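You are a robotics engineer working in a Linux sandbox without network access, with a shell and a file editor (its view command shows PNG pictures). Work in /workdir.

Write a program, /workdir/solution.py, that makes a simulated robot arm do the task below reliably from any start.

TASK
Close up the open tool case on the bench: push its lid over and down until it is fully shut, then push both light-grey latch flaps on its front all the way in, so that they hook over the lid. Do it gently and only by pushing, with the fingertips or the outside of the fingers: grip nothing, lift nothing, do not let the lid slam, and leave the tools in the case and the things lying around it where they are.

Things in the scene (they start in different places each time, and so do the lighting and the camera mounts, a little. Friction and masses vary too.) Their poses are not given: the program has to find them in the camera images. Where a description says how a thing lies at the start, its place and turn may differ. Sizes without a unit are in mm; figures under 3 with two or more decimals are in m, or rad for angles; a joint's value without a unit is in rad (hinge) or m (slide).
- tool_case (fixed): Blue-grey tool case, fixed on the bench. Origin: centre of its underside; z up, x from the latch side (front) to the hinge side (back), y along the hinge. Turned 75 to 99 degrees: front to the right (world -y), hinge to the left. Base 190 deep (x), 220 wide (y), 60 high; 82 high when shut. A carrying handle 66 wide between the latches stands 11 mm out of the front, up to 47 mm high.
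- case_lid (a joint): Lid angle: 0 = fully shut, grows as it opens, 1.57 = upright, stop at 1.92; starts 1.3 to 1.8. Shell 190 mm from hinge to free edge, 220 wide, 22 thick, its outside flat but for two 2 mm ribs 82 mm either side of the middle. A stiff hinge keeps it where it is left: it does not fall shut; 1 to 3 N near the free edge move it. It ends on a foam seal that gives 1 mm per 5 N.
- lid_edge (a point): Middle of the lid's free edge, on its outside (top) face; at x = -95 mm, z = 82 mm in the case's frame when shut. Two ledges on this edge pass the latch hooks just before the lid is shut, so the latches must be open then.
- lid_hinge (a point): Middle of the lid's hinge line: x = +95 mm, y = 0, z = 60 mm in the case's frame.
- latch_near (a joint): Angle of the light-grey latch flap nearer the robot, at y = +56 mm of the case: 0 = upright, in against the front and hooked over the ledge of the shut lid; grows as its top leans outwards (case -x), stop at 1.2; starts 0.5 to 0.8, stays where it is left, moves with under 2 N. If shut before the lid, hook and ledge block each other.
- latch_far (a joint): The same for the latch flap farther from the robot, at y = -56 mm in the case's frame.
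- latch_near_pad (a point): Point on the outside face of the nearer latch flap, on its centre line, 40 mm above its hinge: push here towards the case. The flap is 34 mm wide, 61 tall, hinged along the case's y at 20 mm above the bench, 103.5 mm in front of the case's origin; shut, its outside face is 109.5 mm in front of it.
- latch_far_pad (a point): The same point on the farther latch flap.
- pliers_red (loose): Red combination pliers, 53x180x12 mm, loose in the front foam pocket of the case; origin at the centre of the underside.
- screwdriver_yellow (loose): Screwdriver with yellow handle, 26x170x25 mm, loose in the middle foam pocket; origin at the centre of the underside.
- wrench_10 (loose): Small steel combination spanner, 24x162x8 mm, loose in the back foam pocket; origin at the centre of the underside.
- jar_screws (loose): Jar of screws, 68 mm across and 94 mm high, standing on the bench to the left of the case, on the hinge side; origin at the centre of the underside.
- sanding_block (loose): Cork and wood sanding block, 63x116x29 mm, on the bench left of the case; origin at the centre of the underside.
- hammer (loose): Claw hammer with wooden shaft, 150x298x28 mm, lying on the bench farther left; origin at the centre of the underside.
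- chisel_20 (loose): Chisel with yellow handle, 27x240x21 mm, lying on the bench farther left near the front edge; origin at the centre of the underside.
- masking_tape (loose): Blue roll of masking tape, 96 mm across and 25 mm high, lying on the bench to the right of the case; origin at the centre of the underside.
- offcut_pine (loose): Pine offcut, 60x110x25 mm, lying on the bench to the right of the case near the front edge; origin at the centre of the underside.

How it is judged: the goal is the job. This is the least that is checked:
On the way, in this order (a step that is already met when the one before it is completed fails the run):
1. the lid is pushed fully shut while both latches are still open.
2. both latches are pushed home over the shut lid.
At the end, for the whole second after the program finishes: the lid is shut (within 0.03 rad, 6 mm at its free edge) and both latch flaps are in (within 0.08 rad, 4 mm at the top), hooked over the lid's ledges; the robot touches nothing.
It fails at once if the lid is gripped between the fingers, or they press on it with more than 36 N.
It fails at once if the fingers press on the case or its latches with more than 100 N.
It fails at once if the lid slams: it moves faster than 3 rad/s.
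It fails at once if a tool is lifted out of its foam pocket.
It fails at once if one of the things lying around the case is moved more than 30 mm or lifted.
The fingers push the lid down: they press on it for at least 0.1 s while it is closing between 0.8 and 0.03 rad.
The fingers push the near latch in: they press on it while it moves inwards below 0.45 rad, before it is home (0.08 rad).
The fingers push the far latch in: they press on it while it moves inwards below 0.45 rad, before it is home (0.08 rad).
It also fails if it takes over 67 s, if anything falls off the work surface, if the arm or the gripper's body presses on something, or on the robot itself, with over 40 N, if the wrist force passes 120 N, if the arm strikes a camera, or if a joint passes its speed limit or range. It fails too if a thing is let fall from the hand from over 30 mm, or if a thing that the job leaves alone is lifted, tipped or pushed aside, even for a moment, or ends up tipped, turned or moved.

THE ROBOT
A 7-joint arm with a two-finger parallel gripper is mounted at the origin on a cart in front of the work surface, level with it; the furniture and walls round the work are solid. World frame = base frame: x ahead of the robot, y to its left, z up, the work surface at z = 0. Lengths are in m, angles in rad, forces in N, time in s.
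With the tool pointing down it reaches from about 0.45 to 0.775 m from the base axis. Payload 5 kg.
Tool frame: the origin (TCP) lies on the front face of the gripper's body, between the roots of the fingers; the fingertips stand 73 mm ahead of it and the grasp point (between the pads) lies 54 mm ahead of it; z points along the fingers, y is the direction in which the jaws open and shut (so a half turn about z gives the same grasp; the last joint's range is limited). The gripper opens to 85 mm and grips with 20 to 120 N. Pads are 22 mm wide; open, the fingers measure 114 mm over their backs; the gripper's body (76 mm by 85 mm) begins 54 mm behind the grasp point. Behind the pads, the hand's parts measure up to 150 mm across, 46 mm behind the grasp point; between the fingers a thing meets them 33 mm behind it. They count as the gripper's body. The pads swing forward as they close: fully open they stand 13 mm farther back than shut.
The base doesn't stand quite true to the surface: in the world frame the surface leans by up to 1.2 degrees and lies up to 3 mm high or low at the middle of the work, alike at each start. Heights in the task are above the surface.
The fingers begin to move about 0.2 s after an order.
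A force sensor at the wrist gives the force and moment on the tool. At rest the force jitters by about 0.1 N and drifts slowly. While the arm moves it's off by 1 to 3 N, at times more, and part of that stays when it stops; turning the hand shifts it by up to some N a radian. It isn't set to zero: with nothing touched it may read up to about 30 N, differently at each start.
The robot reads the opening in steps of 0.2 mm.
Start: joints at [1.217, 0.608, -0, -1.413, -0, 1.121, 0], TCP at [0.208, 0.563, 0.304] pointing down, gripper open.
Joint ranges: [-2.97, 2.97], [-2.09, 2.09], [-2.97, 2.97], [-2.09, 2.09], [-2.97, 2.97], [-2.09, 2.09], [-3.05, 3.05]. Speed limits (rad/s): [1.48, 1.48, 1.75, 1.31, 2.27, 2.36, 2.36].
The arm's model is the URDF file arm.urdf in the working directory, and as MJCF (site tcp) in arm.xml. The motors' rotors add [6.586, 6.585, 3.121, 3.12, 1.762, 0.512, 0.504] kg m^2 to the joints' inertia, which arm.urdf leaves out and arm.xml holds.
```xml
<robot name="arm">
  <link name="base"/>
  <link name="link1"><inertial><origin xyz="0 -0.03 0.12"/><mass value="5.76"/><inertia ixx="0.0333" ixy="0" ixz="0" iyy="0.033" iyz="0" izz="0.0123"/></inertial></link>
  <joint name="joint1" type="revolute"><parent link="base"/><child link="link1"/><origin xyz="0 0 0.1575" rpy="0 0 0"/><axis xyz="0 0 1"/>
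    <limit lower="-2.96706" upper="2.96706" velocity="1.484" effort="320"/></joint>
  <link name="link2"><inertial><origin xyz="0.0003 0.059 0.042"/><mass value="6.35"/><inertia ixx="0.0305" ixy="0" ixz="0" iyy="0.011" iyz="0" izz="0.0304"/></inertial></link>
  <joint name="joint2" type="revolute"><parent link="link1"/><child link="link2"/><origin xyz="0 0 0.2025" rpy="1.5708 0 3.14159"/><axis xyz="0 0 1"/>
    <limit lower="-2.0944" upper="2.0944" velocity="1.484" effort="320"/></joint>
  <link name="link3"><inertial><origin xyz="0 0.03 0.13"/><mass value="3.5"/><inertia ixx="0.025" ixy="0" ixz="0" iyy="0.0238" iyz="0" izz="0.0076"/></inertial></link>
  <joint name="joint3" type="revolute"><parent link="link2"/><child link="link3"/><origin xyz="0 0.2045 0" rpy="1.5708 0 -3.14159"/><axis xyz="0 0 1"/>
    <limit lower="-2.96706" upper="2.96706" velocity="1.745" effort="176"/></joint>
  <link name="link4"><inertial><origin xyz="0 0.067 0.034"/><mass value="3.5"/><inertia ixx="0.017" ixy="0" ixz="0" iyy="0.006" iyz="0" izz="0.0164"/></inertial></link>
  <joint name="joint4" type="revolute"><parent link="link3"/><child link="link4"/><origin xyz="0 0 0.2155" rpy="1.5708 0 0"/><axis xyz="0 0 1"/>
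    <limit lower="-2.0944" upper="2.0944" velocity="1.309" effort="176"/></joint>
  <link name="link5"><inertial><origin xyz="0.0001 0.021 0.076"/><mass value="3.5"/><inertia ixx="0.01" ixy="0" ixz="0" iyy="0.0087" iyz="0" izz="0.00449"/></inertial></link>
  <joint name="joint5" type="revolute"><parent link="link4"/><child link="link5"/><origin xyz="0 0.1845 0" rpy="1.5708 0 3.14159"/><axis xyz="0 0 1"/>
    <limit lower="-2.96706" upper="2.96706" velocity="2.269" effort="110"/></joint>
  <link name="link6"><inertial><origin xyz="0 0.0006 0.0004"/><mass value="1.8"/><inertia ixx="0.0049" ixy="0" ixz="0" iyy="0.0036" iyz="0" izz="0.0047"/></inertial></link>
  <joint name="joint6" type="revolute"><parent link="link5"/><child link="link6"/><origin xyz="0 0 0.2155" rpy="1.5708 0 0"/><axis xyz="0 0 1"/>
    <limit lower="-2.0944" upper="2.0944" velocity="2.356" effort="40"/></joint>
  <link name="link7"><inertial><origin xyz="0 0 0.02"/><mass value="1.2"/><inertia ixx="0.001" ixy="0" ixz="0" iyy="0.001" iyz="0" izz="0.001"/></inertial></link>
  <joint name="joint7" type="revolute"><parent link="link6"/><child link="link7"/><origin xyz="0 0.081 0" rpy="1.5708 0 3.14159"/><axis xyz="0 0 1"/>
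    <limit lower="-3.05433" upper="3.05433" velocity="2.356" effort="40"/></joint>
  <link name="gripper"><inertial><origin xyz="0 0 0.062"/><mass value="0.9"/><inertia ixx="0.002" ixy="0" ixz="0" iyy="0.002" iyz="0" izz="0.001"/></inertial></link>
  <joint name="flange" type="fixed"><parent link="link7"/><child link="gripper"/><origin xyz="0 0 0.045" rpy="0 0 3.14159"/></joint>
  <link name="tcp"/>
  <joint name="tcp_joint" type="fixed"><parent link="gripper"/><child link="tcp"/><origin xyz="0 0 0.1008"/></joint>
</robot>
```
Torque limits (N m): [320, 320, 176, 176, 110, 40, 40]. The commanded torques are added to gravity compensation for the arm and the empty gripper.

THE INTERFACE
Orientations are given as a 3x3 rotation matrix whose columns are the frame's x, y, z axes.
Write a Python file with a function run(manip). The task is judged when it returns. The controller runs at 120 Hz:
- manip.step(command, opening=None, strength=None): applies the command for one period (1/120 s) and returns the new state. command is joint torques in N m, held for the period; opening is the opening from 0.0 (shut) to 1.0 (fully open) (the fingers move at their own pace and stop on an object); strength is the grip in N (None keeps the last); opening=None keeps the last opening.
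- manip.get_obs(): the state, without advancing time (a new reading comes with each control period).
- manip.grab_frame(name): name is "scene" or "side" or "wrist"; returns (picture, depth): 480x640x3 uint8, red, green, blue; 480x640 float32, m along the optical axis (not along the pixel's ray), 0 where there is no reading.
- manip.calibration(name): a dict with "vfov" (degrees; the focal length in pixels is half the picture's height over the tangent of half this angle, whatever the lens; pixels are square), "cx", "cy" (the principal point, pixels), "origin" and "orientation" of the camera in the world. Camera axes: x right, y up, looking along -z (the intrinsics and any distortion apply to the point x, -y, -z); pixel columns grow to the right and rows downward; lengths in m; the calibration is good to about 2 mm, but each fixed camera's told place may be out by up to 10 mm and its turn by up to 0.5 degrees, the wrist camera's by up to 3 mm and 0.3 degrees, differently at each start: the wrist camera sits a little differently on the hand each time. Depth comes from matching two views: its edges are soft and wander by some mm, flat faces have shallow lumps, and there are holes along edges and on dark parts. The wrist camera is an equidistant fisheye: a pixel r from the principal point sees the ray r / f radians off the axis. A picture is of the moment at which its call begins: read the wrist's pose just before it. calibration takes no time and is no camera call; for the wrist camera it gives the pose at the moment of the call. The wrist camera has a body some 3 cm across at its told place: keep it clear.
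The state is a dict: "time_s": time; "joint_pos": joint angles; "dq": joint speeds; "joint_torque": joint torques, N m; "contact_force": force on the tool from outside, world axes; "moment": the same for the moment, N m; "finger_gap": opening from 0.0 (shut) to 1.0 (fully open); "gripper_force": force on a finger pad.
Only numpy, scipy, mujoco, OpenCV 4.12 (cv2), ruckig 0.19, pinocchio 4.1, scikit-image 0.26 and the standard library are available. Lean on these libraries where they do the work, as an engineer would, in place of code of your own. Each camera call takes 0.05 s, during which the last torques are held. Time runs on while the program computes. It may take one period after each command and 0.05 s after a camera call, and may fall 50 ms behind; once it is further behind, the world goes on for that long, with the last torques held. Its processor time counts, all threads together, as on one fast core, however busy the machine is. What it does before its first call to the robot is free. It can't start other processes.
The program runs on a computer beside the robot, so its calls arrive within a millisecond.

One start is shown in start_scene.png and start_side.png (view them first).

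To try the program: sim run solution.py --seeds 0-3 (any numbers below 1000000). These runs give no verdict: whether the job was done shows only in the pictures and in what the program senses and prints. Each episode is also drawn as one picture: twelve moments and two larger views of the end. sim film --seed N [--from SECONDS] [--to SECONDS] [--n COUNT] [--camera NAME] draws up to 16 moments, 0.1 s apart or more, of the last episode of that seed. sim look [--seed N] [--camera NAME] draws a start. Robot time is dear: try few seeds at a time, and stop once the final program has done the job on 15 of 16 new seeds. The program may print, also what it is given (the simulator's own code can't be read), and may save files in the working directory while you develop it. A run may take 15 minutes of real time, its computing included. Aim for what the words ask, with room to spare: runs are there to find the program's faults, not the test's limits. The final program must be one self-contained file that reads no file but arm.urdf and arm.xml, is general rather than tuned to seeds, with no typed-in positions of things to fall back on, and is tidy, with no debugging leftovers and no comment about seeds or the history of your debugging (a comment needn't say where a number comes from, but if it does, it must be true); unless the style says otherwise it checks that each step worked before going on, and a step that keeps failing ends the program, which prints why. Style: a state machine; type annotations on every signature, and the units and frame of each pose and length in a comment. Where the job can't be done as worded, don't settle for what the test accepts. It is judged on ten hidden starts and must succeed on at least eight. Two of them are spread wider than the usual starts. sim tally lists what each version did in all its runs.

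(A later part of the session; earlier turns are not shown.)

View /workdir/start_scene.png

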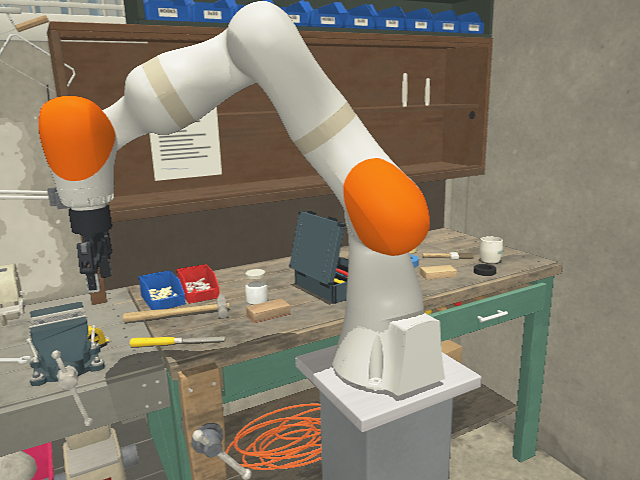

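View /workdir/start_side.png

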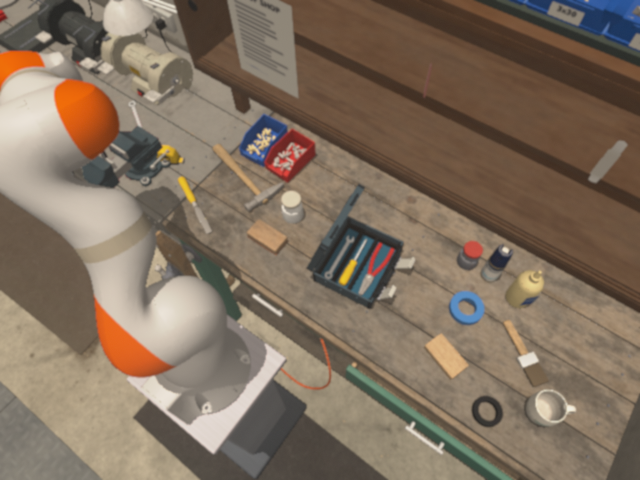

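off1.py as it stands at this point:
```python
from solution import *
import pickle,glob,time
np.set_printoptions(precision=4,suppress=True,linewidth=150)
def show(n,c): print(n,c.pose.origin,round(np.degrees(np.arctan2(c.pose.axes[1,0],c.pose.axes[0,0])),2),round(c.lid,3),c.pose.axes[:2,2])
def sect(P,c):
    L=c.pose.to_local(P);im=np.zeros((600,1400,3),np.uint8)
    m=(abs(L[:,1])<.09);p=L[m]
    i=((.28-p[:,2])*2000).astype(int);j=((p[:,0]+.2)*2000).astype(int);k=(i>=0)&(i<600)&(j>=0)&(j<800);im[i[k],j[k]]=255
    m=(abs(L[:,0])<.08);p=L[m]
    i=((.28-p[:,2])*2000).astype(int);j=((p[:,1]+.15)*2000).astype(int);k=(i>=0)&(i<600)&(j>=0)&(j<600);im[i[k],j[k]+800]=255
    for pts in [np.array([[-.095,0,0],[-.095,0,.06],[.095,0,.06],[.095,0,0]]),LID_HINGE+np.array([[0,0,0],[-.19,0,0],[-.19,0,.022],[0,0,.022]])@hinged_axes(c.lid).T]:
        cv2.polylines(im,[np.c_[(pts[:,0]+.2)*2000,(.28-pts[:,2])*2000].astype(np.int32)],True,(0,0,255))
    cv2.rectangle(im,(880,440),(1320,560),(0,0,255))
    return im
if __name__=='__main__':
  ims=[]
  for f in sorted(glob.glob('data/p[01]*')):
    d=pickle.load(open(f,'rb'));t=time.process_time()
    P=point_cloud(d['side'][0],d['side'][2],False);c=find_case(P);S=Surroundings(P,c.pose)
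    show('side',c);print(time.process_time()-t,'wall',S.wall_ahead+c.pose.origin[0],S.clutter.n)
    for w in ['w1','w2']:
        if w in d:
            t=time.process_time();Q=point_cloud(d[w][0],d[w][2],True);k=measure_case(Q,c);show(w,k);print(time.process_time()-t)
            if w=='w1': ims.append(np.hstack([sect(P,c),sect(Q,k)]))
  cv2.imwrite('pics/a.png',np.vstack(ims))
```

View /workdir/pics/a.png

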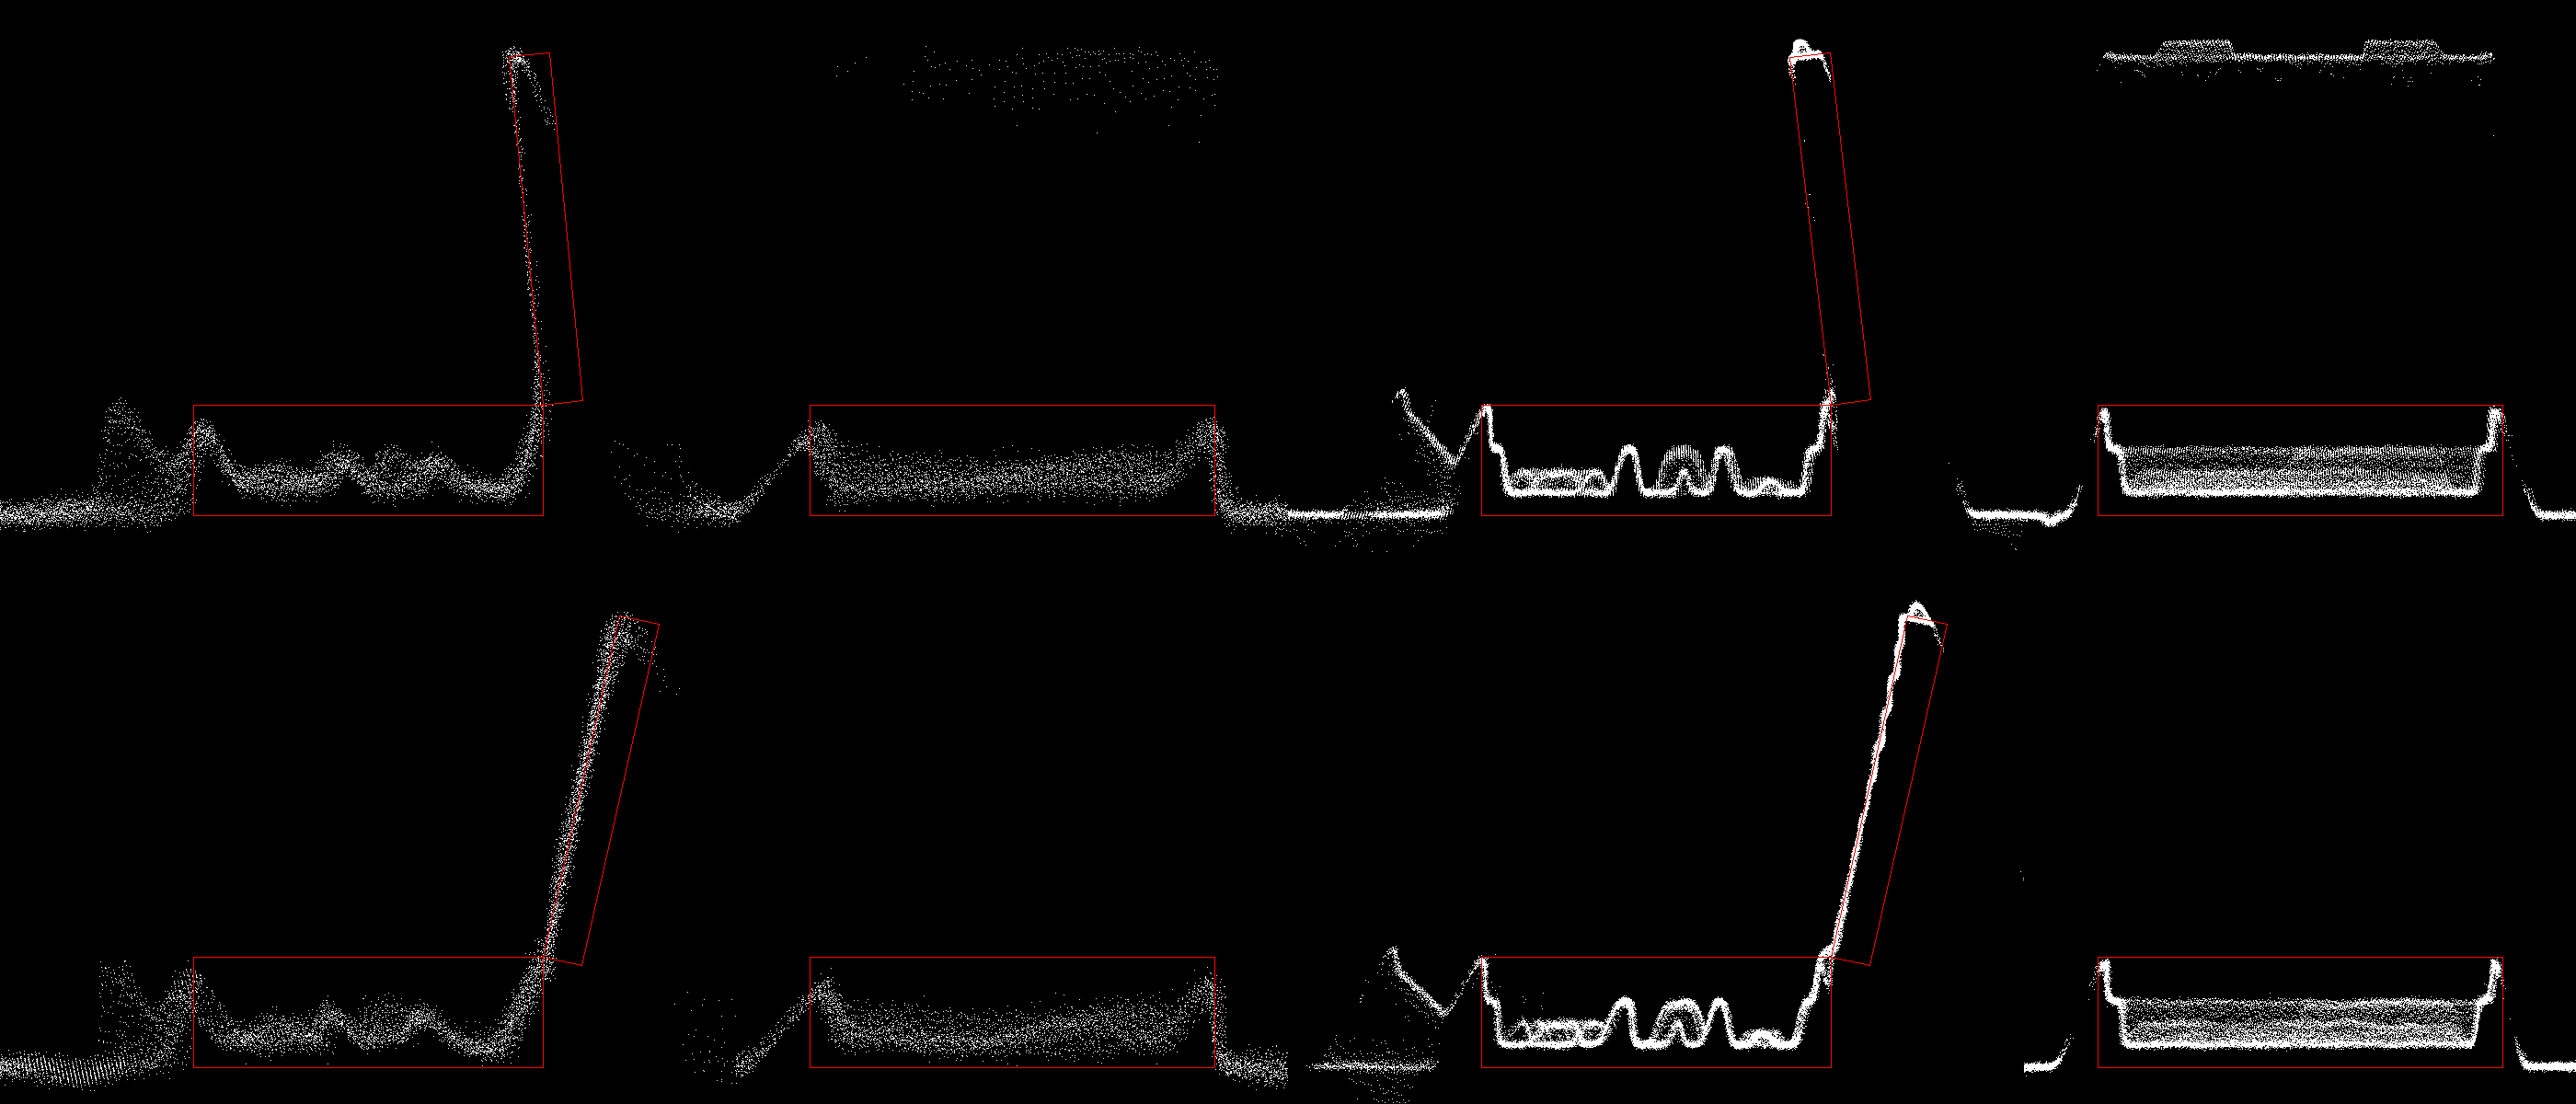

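```bash
cd /workdir; cat > tail.py <<'E'

import pickle as _p, time as _t
_run = run
class _W:
    def __init__(s,m): s.m=m; s.log=[]; s.frames=[]
    def step(s,*a):
        o=s.m.step(*a); s.log.append(np.r_[o['time_s'],o['joint_pos'],o['contact_force'],o['finger_gap']]); return o
    def get_obs(s): return s.m.get_obs()
    def calibration(s,n): return s.m.calibration(n)
    def grab_frame(s,n):
        c=s.m.calibration(n); f=s.m.grab_frame(n); s.frames.append((n,s.m.get_obs()['time_s'],c,*f)); return f
def run(manip):
    w=_W(manip)
    try: _run(w)
    finally:
        _p.dump(dict(log=np.array(w.log),frames=w.frames),open('/workdir/data/r_%d_%d.pkl'%(_t.time(),abs(w.frames[0][2]['origin'][0])*1e6),'wb'))
E
cat solution.py tail.py > dev.py; sim run dev.py --seeds 4; ls data
```

```text
seed 4: ran (37.03 s, 0.4 s of it while the program computed)
  peaks (forces smoothed over 0.04 s; joint_speed as a share of its limit): {'wrist_N': 15.54, 'joint_speed': 0.55}
  printed:
    19.0 s: lid -0.004, near latch 0.652, far latch 0.474 rad
    27.5 s: lid -0.004, near latch -0.075, far latch 0.473 rad
    35.4 s: lid -0.005, near latch -0.080, far latch -0.065 rad
    DONE
seed 4 drawn, picture: /workdir/pics/film_5_4.png
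1 run
p0_17992179082.pkl
p0_17992179083.pkl
p1_-0.146.pkl
p1_0.025.pkl
r_1799218538_74108.pkl
```

View /workdir/pics/film_5_4.png

```bash
cd /workdir; cat > off2.py <<'E'
from off1 import *
import sys
class F:
    def get_obs(s): return dict(joint_pos=np.zeros(7),contact_force=np.zeros(3))
A=Arm(F(),MODEL)
def zoom(P,c):
    L=c.pose.to_local(P);im=np.zeros((450,1500,3),np.uint8);S=5000
    for n,(y0,w) in enumerate([(.056,.01),(-.056,.01),(0,.025)]):
        p=L[abs(L[:,1]-y0)<w]
        i=((.1-p[:,2])*S).astype(int);j=((p[:,0]+.165)*S).astype(int);k=(i>=0)&(i<450)&(j>=0)&(j<500);im[i[k],j[k]+500*n]=255
        for x in (-.095,-.1095): cv2.line(im,(int((x+.165)*S)+500*n,0),(int((x+.165)*S)+500*n,450),(0,0,255))
    for z in (.082,.06): cv2.line(im,(0,int((.1-z)*S)),(1500,int((.1-z)*S)),(0,0,255))
    return im
if __name__=='__main__':
    d=pickle.load(open(sorted(glob.glob('data/r_*'))[int(sys.argv[1])],'rb'));fr=d['frames']
    c=find_case(point_cloud(fr[0][2],fr[0][4],False));show('side',c);ims=[];cs=[]
    for i,f in enumerate(fr[1:]):
        P=point_cloud(f[2],f[4],True);c=measure_case(P,c if i!=1 else replace(c,lid=0.));show('w',c);cs.append(c)
        if i: ims.append(np.hstack([zoom(P,c),f[3][:450,:,::-1]]))
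    cv2.imwrite('pics/a.png',np.vstack(ims))
    L=d['log']
    for r in L[::24]:
        t=A.tip_at(r[1:8]);print(round(r[0],1),(cs[0].pose.to_local(t.origin)*1000).round(1),((r[8:11]-L[0,8:11])@c.pose.axes).round(1),r[11].round(3))
E
python off2.py -1
```

View /workdir/pics/a.png

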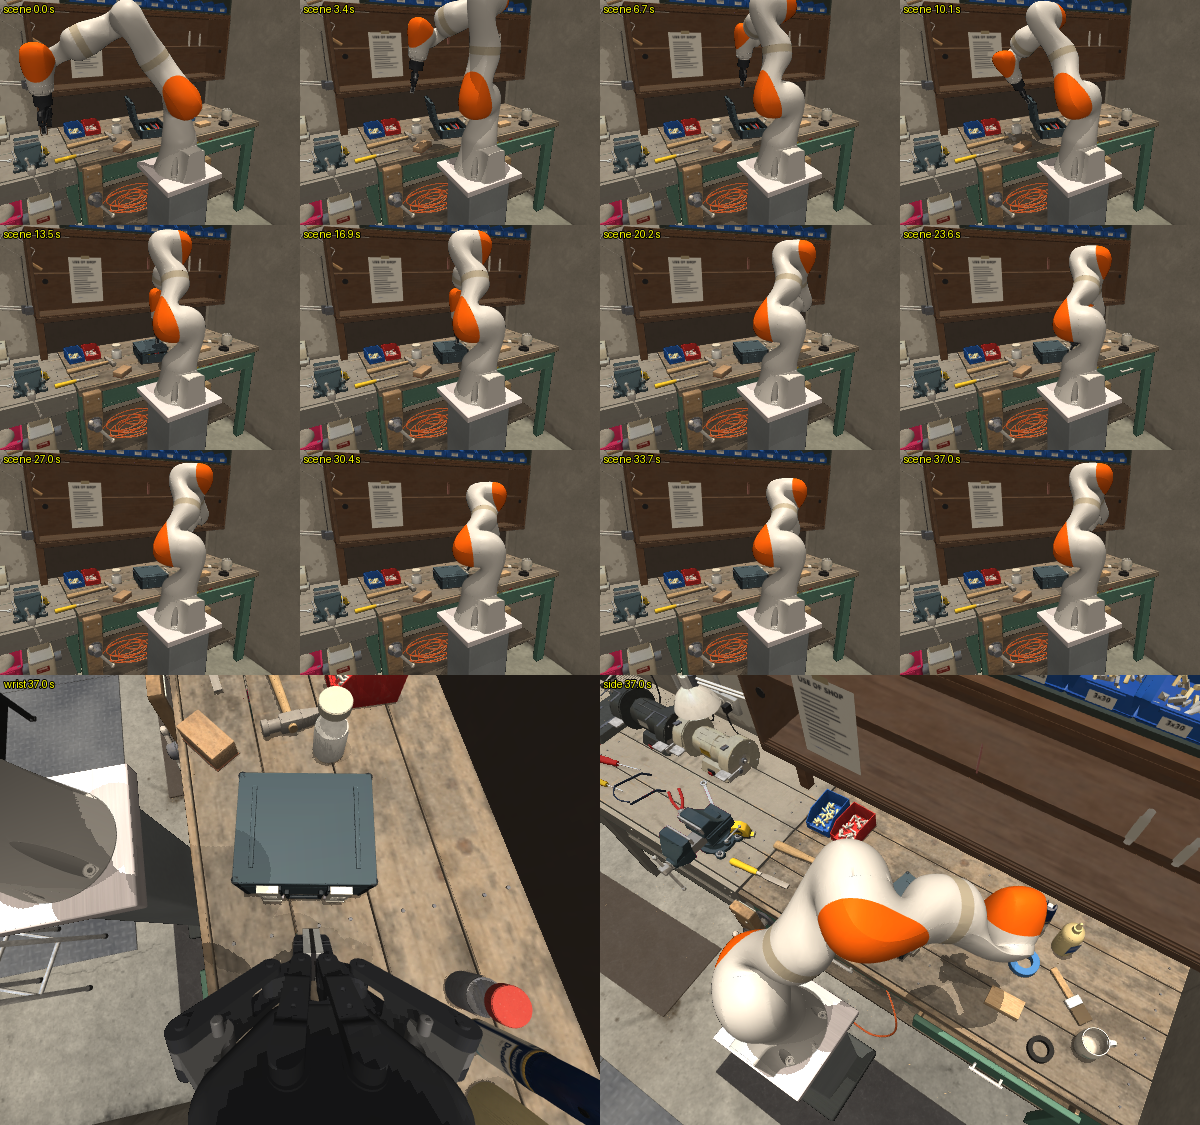

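```text
side [ 0.4801 -0.1054 -0.0012] 78.69 1.795 [ 0.0061 -0.0127]
w [ 0.4848 -0.1058 -0.0008] 77.7 1.795 [ 0.0056 -0.0075]
w [ 0.4838 -0.1111 -0.0009] 78.83 -0.004 [ 0.0052 -0.0075]
w [ 0.4844 -0.1121 -0.001 ] 78.39 -0.004 [ 0.0052 -0.0074]
w [ 0.4856 -0.1127 -0.0009] 77.76 -0.005 [ 0.0055 -0.0077]
0.0 [595.4 414.6 224.7] [0. 0. 0.] 1.0
0.2 [595.4 414.6 224.7] [ 0.1 -0.2 -0.1] 0.994
0.6 [595.4 414.7 230.2] [ 0.1  0.7 -2.3] 0.423
0.8 [595.3 414.5 260.5] [ 0.7  0.8 -1. ] 0.054
1.0 [595.1 414.5 306.1] [ 0.2 -0.5 -0.4] 0.0
1.2 [594.9 414.5 337.1] [ 0.3 -0.1  1.8] 0.0
1.4 [594.9 414.5 343.2] [ 0.2 -0.3  0.2] 0.0
1.6 [592.5 413.  343.2] [ 1.3  0.9 -0.3] 0.0
1.8 [570.8 399.4 343.2] [ 0.4 -0.5 -0.1] 0.0
2.0 [535.7 377.5 342.9] [0.2 0.4 0.9] 0.0
2.2 [500.4 355.4 342.7] [1.2 0.5 0.1] 0.0
2.4 [465.2 333.3 342.5] [ 0.5 -1.1 -0.4] 0.0
2.6 [429.9 311.2 342.3] [-0.4  0.1 -0.3] 0.0
2.8 [394.6 289.1 342.1] [0.1 0.2 0.4] 0.0
3.0 [359.4 267.  341.9] [1.6 0.5 0.4] 0.0
3.2 [324.1 244.9 341.7] [ 0.3 -0.   0.6] 0.0
3.4 [288.8 222.9 341.4] [ 1.3 -1.   0.6] 0.0
3.6 [253.5 200.8 341.2] [ 0.2 -0.3 -0.1] 0.0
3.8 [218.3 178.7 341. ] [ 0.3 -0.2  0.2] 0.0
4.0 [183.  156.6 340.8] [-0.2  0.7 -0.5] 0.0
4.2 [147.7 134.5 340.6] [-1.   0.5 -0.3] 0.0
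4.4 [112.4 112.5 340.4] [ 0.1  0.1 -0.8] 0.0
4.6 [ 77.1  90.4 340.2] [ 0.9  0.1 -1.3] 0.0
4.8 [ 41.9  68.3 339.9] [-0.6 -1.1  0.5] 0.0
5.0 [  6.6  46.2 339.8] [ 0.5  0.6 -0.2] 0.0
5.2 [-28.7  24.1 339.5] [ 1.5  0.  -0.3] 0.0
5.4 [-56.3   6.8 339.3] [-1.8 -0.2 -0.7] 0.0
5.6 [-62.3   3.1 339.4] [ 0.1 -0.2 -0. ] 0.0
5.8 [-62.4   3.1 339.4] [ 0.2 -0.3 -0.2] 0.0
6.1 [-59.1   3.2 338.9] [-2.2 -0.3 -0.1] 0.0
6.3 [-32.4   4.3 335.7] [-1.7  0.8  0.1] 0.0
6.5 [  7.9   5.9 330.7] [-0.3  0.5 -0.1] 0.0
6.7 [ 48.2   7.5 325.7] [-0.4  0.5  0.1] 0.0
6.9 [ 88.5   9.1 320.8] [ 1.3 -0.4  0.3] 0.0
7.1 [128.9  10.7 315.8] [ 0.2 -0.1 -0.8] 0.0
7.3 [169.2  12.3 310.8] [ 0.5 -1.   0.8] 0.0
7.5 [209.5  13.9 305.8] [0.  0.3 0.9] 0.0
7.7 [241.   15.2 302. ] [ 2.4 -0.5  0.3] 0.0
7.9 [247.3  15.4 301.2] [ 0.  -0.8 -0. ] 0.0
8.1 [244.3  14.6 296.2] [0.6 0.1 1. ] 0.0
8.3 [232.2  11.5 276.5] [ 0.6 -0.3  0.7] 0.0
8.5 [219.8   8.2 256.3] [0.6 0.6 0.6] 0.0
8.7 [207.3   4.9 236. ] [ 0.3 -0.4 -0.3] 0.0
8.9 [194.9   1.6 215.7] [ 0.7 -0.2  0.7] 0.0
9.1 [185.6  -0.8 200.5] [-0.6 -0.3 -0.4] 0.0
9.3 [185.2  -0.9 199.9] [ 0.5 -0.2  0.3] 0.0
9.5 [184.9  -0.9 200.1] [ 2.  -0.4 -0.2] 0.0
9.7 [173.9  -0.9 205.9] [ 0.1 -0.1  0.6] 0.0
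9.9 [159.   -0.8 212.2] [-0.3  0.5  0.7] 0.0
10.1 [144.3  -0.9 217. ] [4.3 1.8 2.5] -0.0
10.3 [128.5  -0.9 220.4] [3.8 0.8 3.2] -0.0
10.5 [112.4  -0.9 222.1] [3.5 0.8 2.9] -0.0
10.7 [ 96.2  -0.9 222.3] [2.7 0.7 3.9] -0.0
10.9 [ 80.1  -0.9 220.9] [2.7 0.7 3.4] -0.0
11.1 [ 64.3  -0.8 217.9] [ 2.6 -0.   4.1] -0.0
11.3 [ 48.9  -0.7 213.4] [1.4 0.2 3.6] -0.0
11.5 [ 33.9  -0.7 207.4] [ 1.7 -0.5  2.3] -0.0
11.7 [ 19.7  -0.6 200. ] [ 0.8 -0.3  3.5] -0.0
11.9 [  6.3  -0.6 191.3] [-0.1  1.   4. ] -0.0
12.1 [ -6.2  -0.5 181.2] [ 0.1 -0.6  2.9] -0.0
12.3 [-17.6  -0.4 170. ] [-0.1 -0.3  2.7] -0.0
12.5 [-27.9  -0.4 157.8] [-0.6  0.3  2.2] -0.0
12.7 [-36.8  -0.3 144.6] [-0.1 -1.   2.2] -0.0
12.9 [-44.5  -0.3 130.7] [-0.5 -0.5  2.1] -0.0
13.1 [-50.7  -0.2 116. ] [-1.  0.  2.] -0.0
13.3 [-55.5  -0.2 101. ] [-0.6 -0.1  0.7] -0.0
13.5 [-56.5  -0.2  96.6] [-0.8 -0.2  1.5] -0.0
13.7 [-56.4  -0.1  98.6] [0.6 0.4 0.3] 0.0
13.9 [-56.4  -0.1  99.5] [ 0.3 -0.1 -0.2] 0.0
14.1 [-56.3  -0.1  99.5] [ 0.3 -0.3  0. ] 0.0
14.3 [-56.3  -0.   98.5] [ 0.2 -0.2 -0.2] 0.0
14.5 [-56.4  -0.   96.9] [ 0.1 -0.4  0.2] 0.0
14.7 [-56.5  -0.1  95.4] [-0.7  0.2  1.4] 0.0
14.9 [-56.5  -0.1  93.8] [-0.9 -0.1  1.2] 0.0
15.1 [-56.5  -0.2  92.2] [-1.4 -0.1  1.2] -0.0
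15.3 [-56.5  -0.1  90.6] [-1.3 -0.2  1.2] -0.0
15.5 [-56.5  -0.2  89. ] [-1.1  0.2  1.5] -0.0
15.7 [-56.5  -0.2  87.4] [-1.4 -0.1  1.7] -0.0
15.9 [-56.5  -0.2  85.8] [-1.4 -0.2  1.8] -0.0
16.1 [-56.5  -0.2  84.3] [-1.3  0.1  1.4] -0.0
16.3 [-56.8  -0.2  82.8] [-2.8  2.1  8.8] -0.0
16.5 [-56.8  -0.2  81.9] [-3.   3.1 13.7] -0.0
16.7 [-56.8  -0.2  81.9] [-3.2  2.7 12.5] -0.0
16.9 [-56.4  -0.1  92.8] [ 0.7  0.3 -0.5] 0.0
17.1 [-56.4  -0.1 116.7] [ 0.1 -0.1 -0.3] 0.0
17.3 [-56.3  -0.1 131.3] [ 0.3 -0.2  1.1] 0.0
17.5 [-58.   -0.1 132.5] [ 2.5 -0.5 -1. ] 0.0
17.7 [-75.1  -0.1 142.7] [ 0.2 -0.6 -0.2] 0.0
17.9 [-94.6  -0.1 154.5] [ 0.9  0.2 -0.3] 0.0
18.1 [-114.2   -0.   166.2] [-0.5 -1.5  0.4] 0.0
18.3 [-133.7   -0.1  178.1] [ 0.   0.3 -1.5] 0.0
18.5 [-153.2   -0.1  189.8] [ 0.2 -0.3  0. ] 0.0
18.7 [-169.1   -0.   199.4] [-1.5  0.3 -0.1] 0.0
18.9 [-170.    0.  200.] [ 0.3 -0.   0. ] 0.0
19.2 [-170.    0.  200.] [ 0.2 -0.2  0.3] 0.0
19.4 [-170.5    5.9  191.3] [ 0.  -0.3  0.9] 0.0
19.6 [-172.2   25.3  162.8] [-0.5 -0.6  0.9] 0.0
19.8 [-174.    45.5  133.1] [-0.2  0.8 -1. ] 0.0
20.0 [-174.6   52.4  122.8] [-0.2 -0.3 -0.7] 0.0
20.2 [-174.7   52.5  122.1] [ 0.4 -0.5  1.7] 0.0
20.4 [-174.7   52.6  104.3] [ 0.1 -0.6 -0.4] 0.0
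20.6 [-174.6   52.6   80.3] [-0.2  0.1  0.1] 0.0
20.8 [-174.7   52.6   56.4] [ 0.1  0.  -0.2] 0.0
21.0 [-174.7   52.5   42.7] [ 0.   0.1 -0.7] 0.0
21.2 [-174.7   52.5   42.6] [-0.   0.2  0. ] 0.0
21.4 [-174.1   52.6   42.8] [-0.4  0.1  0. ] 0.0
21.6 [-168.9   52.6   44.3] [-0.  -0.2 -0.3] 0.0
21.8 [-163.1   52.7   45.9] [ 0.3  0.2 -0.2] 0.0
22.0 [-157.6   52.8   47.5] [-0.6 -0.6  0.2] 0.0
22.2 [-151.8   52.9   49.2] [-0.7 -0.4 -0.1] 0.0
22.4 [-146.    53.    50.9] [-0.4 -0.2 -0.3] 0.0
22.6 [-140.3   53.1   52.5] [-1.  -0.4  0.3] 0.0
22.8 [-134.6   53.2   54.1] [-1.1 -0.2  0.4] 0.0
23.0 [-132.9   53.3   54.6] [-1.1 -0.5  0.3] 0.0
23.2 [-132.2   53.3   54.6] [-0.9 -0.2  0.6] 0.0
23.4 [-130.6   53.3   54.6] [-1.3 -0.1  0.6] 0.0
23.6 [-129.    53.3   54.6] [-1.1 -0.3  0.2] 0.0
23.8 [-127.4   53.4   54.6] [-1.3 -0.4  0.8] 0.0
24.0 [-125.8   53.4   54.6] [-0.9 -0.2  0.6] 0.0
24.2 [-124.2   53.5   54.6] [-1.2 -0.1  0.7] 0.0
24.4 [-122.6   53.5   54.6] [-1.1 -0.3  0.4] 0.0
24.6 [-121.8   53.3   54.5] [-8.   1.5  4.6] -0.0
24.8 [-121.8   53.4   54.6] [-7.4  1.4  4.3] -0.0
25.0 [-123.8   53.5   54.6] [ 1.  -0.4 -0.7] 0.0
25.2 [-139.5   53.2   54.6] [-1.2 -0.3  0.2] 0.0
25.4 [-140.6   53.2   54.7] [ 0.2  0.1 -0.5] 0.0
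25.6 [-145.3   53.1   64. ] [ 0.7  0.1 -2.3] 0.0
25.8 [-159.8   52.8   92.9] [-0.6 -0.8 -0.8] 0.0
26.0 [-172.3   52.6  117.8] [-0.8 -0.6  1.4] 0.0
26.2 [-174.7   52.6  122.6] [ 0.1 -0.4 -0.4] 0.0
26.4 [-174.6   51.3  124.4] [ 0.2  0.7 -0.9] 0.0
26.6 [-174.9   37.6  143.3] [ 0.3  0.1 -1.3] 0.0
26.8 [-175.2   13.7  176.2] [ 0.1 -1.1  0.7] 0.0
27.0 [-175.4   -1.5  197.2] [ 0.3 -1.   1.2] 0.0
27.2 [-175.4   -3.4  199.9] [ 0.3 -0.3 -0.1] 0.0
27.4 [-175.4   -3.4  199.9] [ 0.4 -0.5  0.1] 0.0
27.8 [-175.1   -5.3  197.3] [-0.3  1.1  1. ] 0.0
28.0 [-172.1  -20.   176.8] [0.  0.6 0.7] 0.0
28.2 [-167.6  -43.1  144.5] [ 0.3 -0.  -1.3] 0.0
28.4 [-164.8  -57.2  124.9] [-0.5 -1.  -1.3] 0.0
28.6 [-164.5  -58.9  122.7] [-0.3 -0.3  0.1] 0.0
28.8 [-164.5  -58.9  114.2] [ 0.2 -0.6  1.2] 0.0
29.0 [-164.4  -58.9   90.4] [0.6 0.7 0.1] 0.0
29.2 [-164.5  -58.9   66.4] [ 0.7 -0.1  0.2] 0.0
29.4 [-164.5  -58.9   45.2] [ 0.  -0.  -1.5] 0.0
29.6 [-164.5  -58.9   42.7] [-0.2  0.  -0.2] 0.0
29.8 [-164.5  -58.9   42.7] [-0.1 -0.  -0.1] 0.0
30.0 [-161.2  -58.9   43.9] [-0.2 -0.4  0. ] 0.0
30.2 [-155.6  -58.8   45.9] [ 0.  -0.1  0.1] 0.0
30.4 [-149.9  -58.7   47.9] [ 0.6 -0.  -0.4] 0.0
30.6 [-144.4  -58.7   50. ] [-0.8 -0.4  0.1] 0.0
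30.8 [-138.9  -58.7   52.1] [-1.3 -0.3  0.4] 0.0
31.0 [-133.3  -58.6   54.1] [-0.7 -0.5  0.2] 0.0
31.2 [-131.9  -58.6   54.6] [-1.  -0.4  0. ] 0.0
31.4 [-131.2  -58.6   54.6] [-1.2 -0.3  0.4] 0.0
31.6 [-129.6  -58.6   54.7] [-1.6  0.1  0.4] 0.0
31.8 [-127.9  -58.6   54.7] [-0.8 -0.1  0.4] 0.0
32.0 [-126.4  -58.5   54.7] [-1.3 -0.3  0.6] 0.0
32.2 [-124.7  -58.5   54.7] [-1.2 -0.   0.3] 0.0
32.4 [-123.2  -58.5   54.7] [-0.6 -0.3  0.1] 0.0
32.6 [-122.2  -58.6   54.6] [-7.3  1.2  3.2] -0.0
32.8 [-122.2  -58.6   54.7] [-7.3  1.3  3.9] -0.0
33.0 [-123.1  -58.5   54.6] [1.1 0.3 0.1] 0.0
33.2 [-138.7  -58.6   54.6] [-0.9 -0.7 -0.5] 0.0
33.4 [-141.   -58.6   54.7] [ 0.4 -0.4 -0.4] 0.0
33.6 [-143.8  -58.6   62.8] [ 1.   0.6 -1.9] 0.0
33.8 [-153.8  -58.8   91.7] [ 0.7 -0.7  0.5] 0.0
34.0 [-162.8  -58.9  117.7] [-1.  -0.1  1.7] 0.0
34.2 [-164.6  -58.8  122.6] [-0.  -0.1 -0.3] 0.0
34.4 [-164.7  -57.7  124.3] [ 0.1 -1.2 -1.7] 0.0
34.6 [-167.4  -44.8  142. ] [-0.7 -0.9 -0.8] 0.0
34.8 [-172.4  -21.7  174.1] [ 0.2  0.9 -0.7] 0.0
35.0 [-175.7   -5.6  196.4] [-0.5  0.3  0.6] 0.0
35.2 [-176.2   -3.   199.9] [ 0.1 -0.2 -0.1] 0.0
35.4 [-176.2   -3.   199.9] [ 0.1 -0.3 -0.2] 0.0
35.7 [-176.2   -2.9  199.9] [-0.  -0.2 -0.1] 0.0
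```

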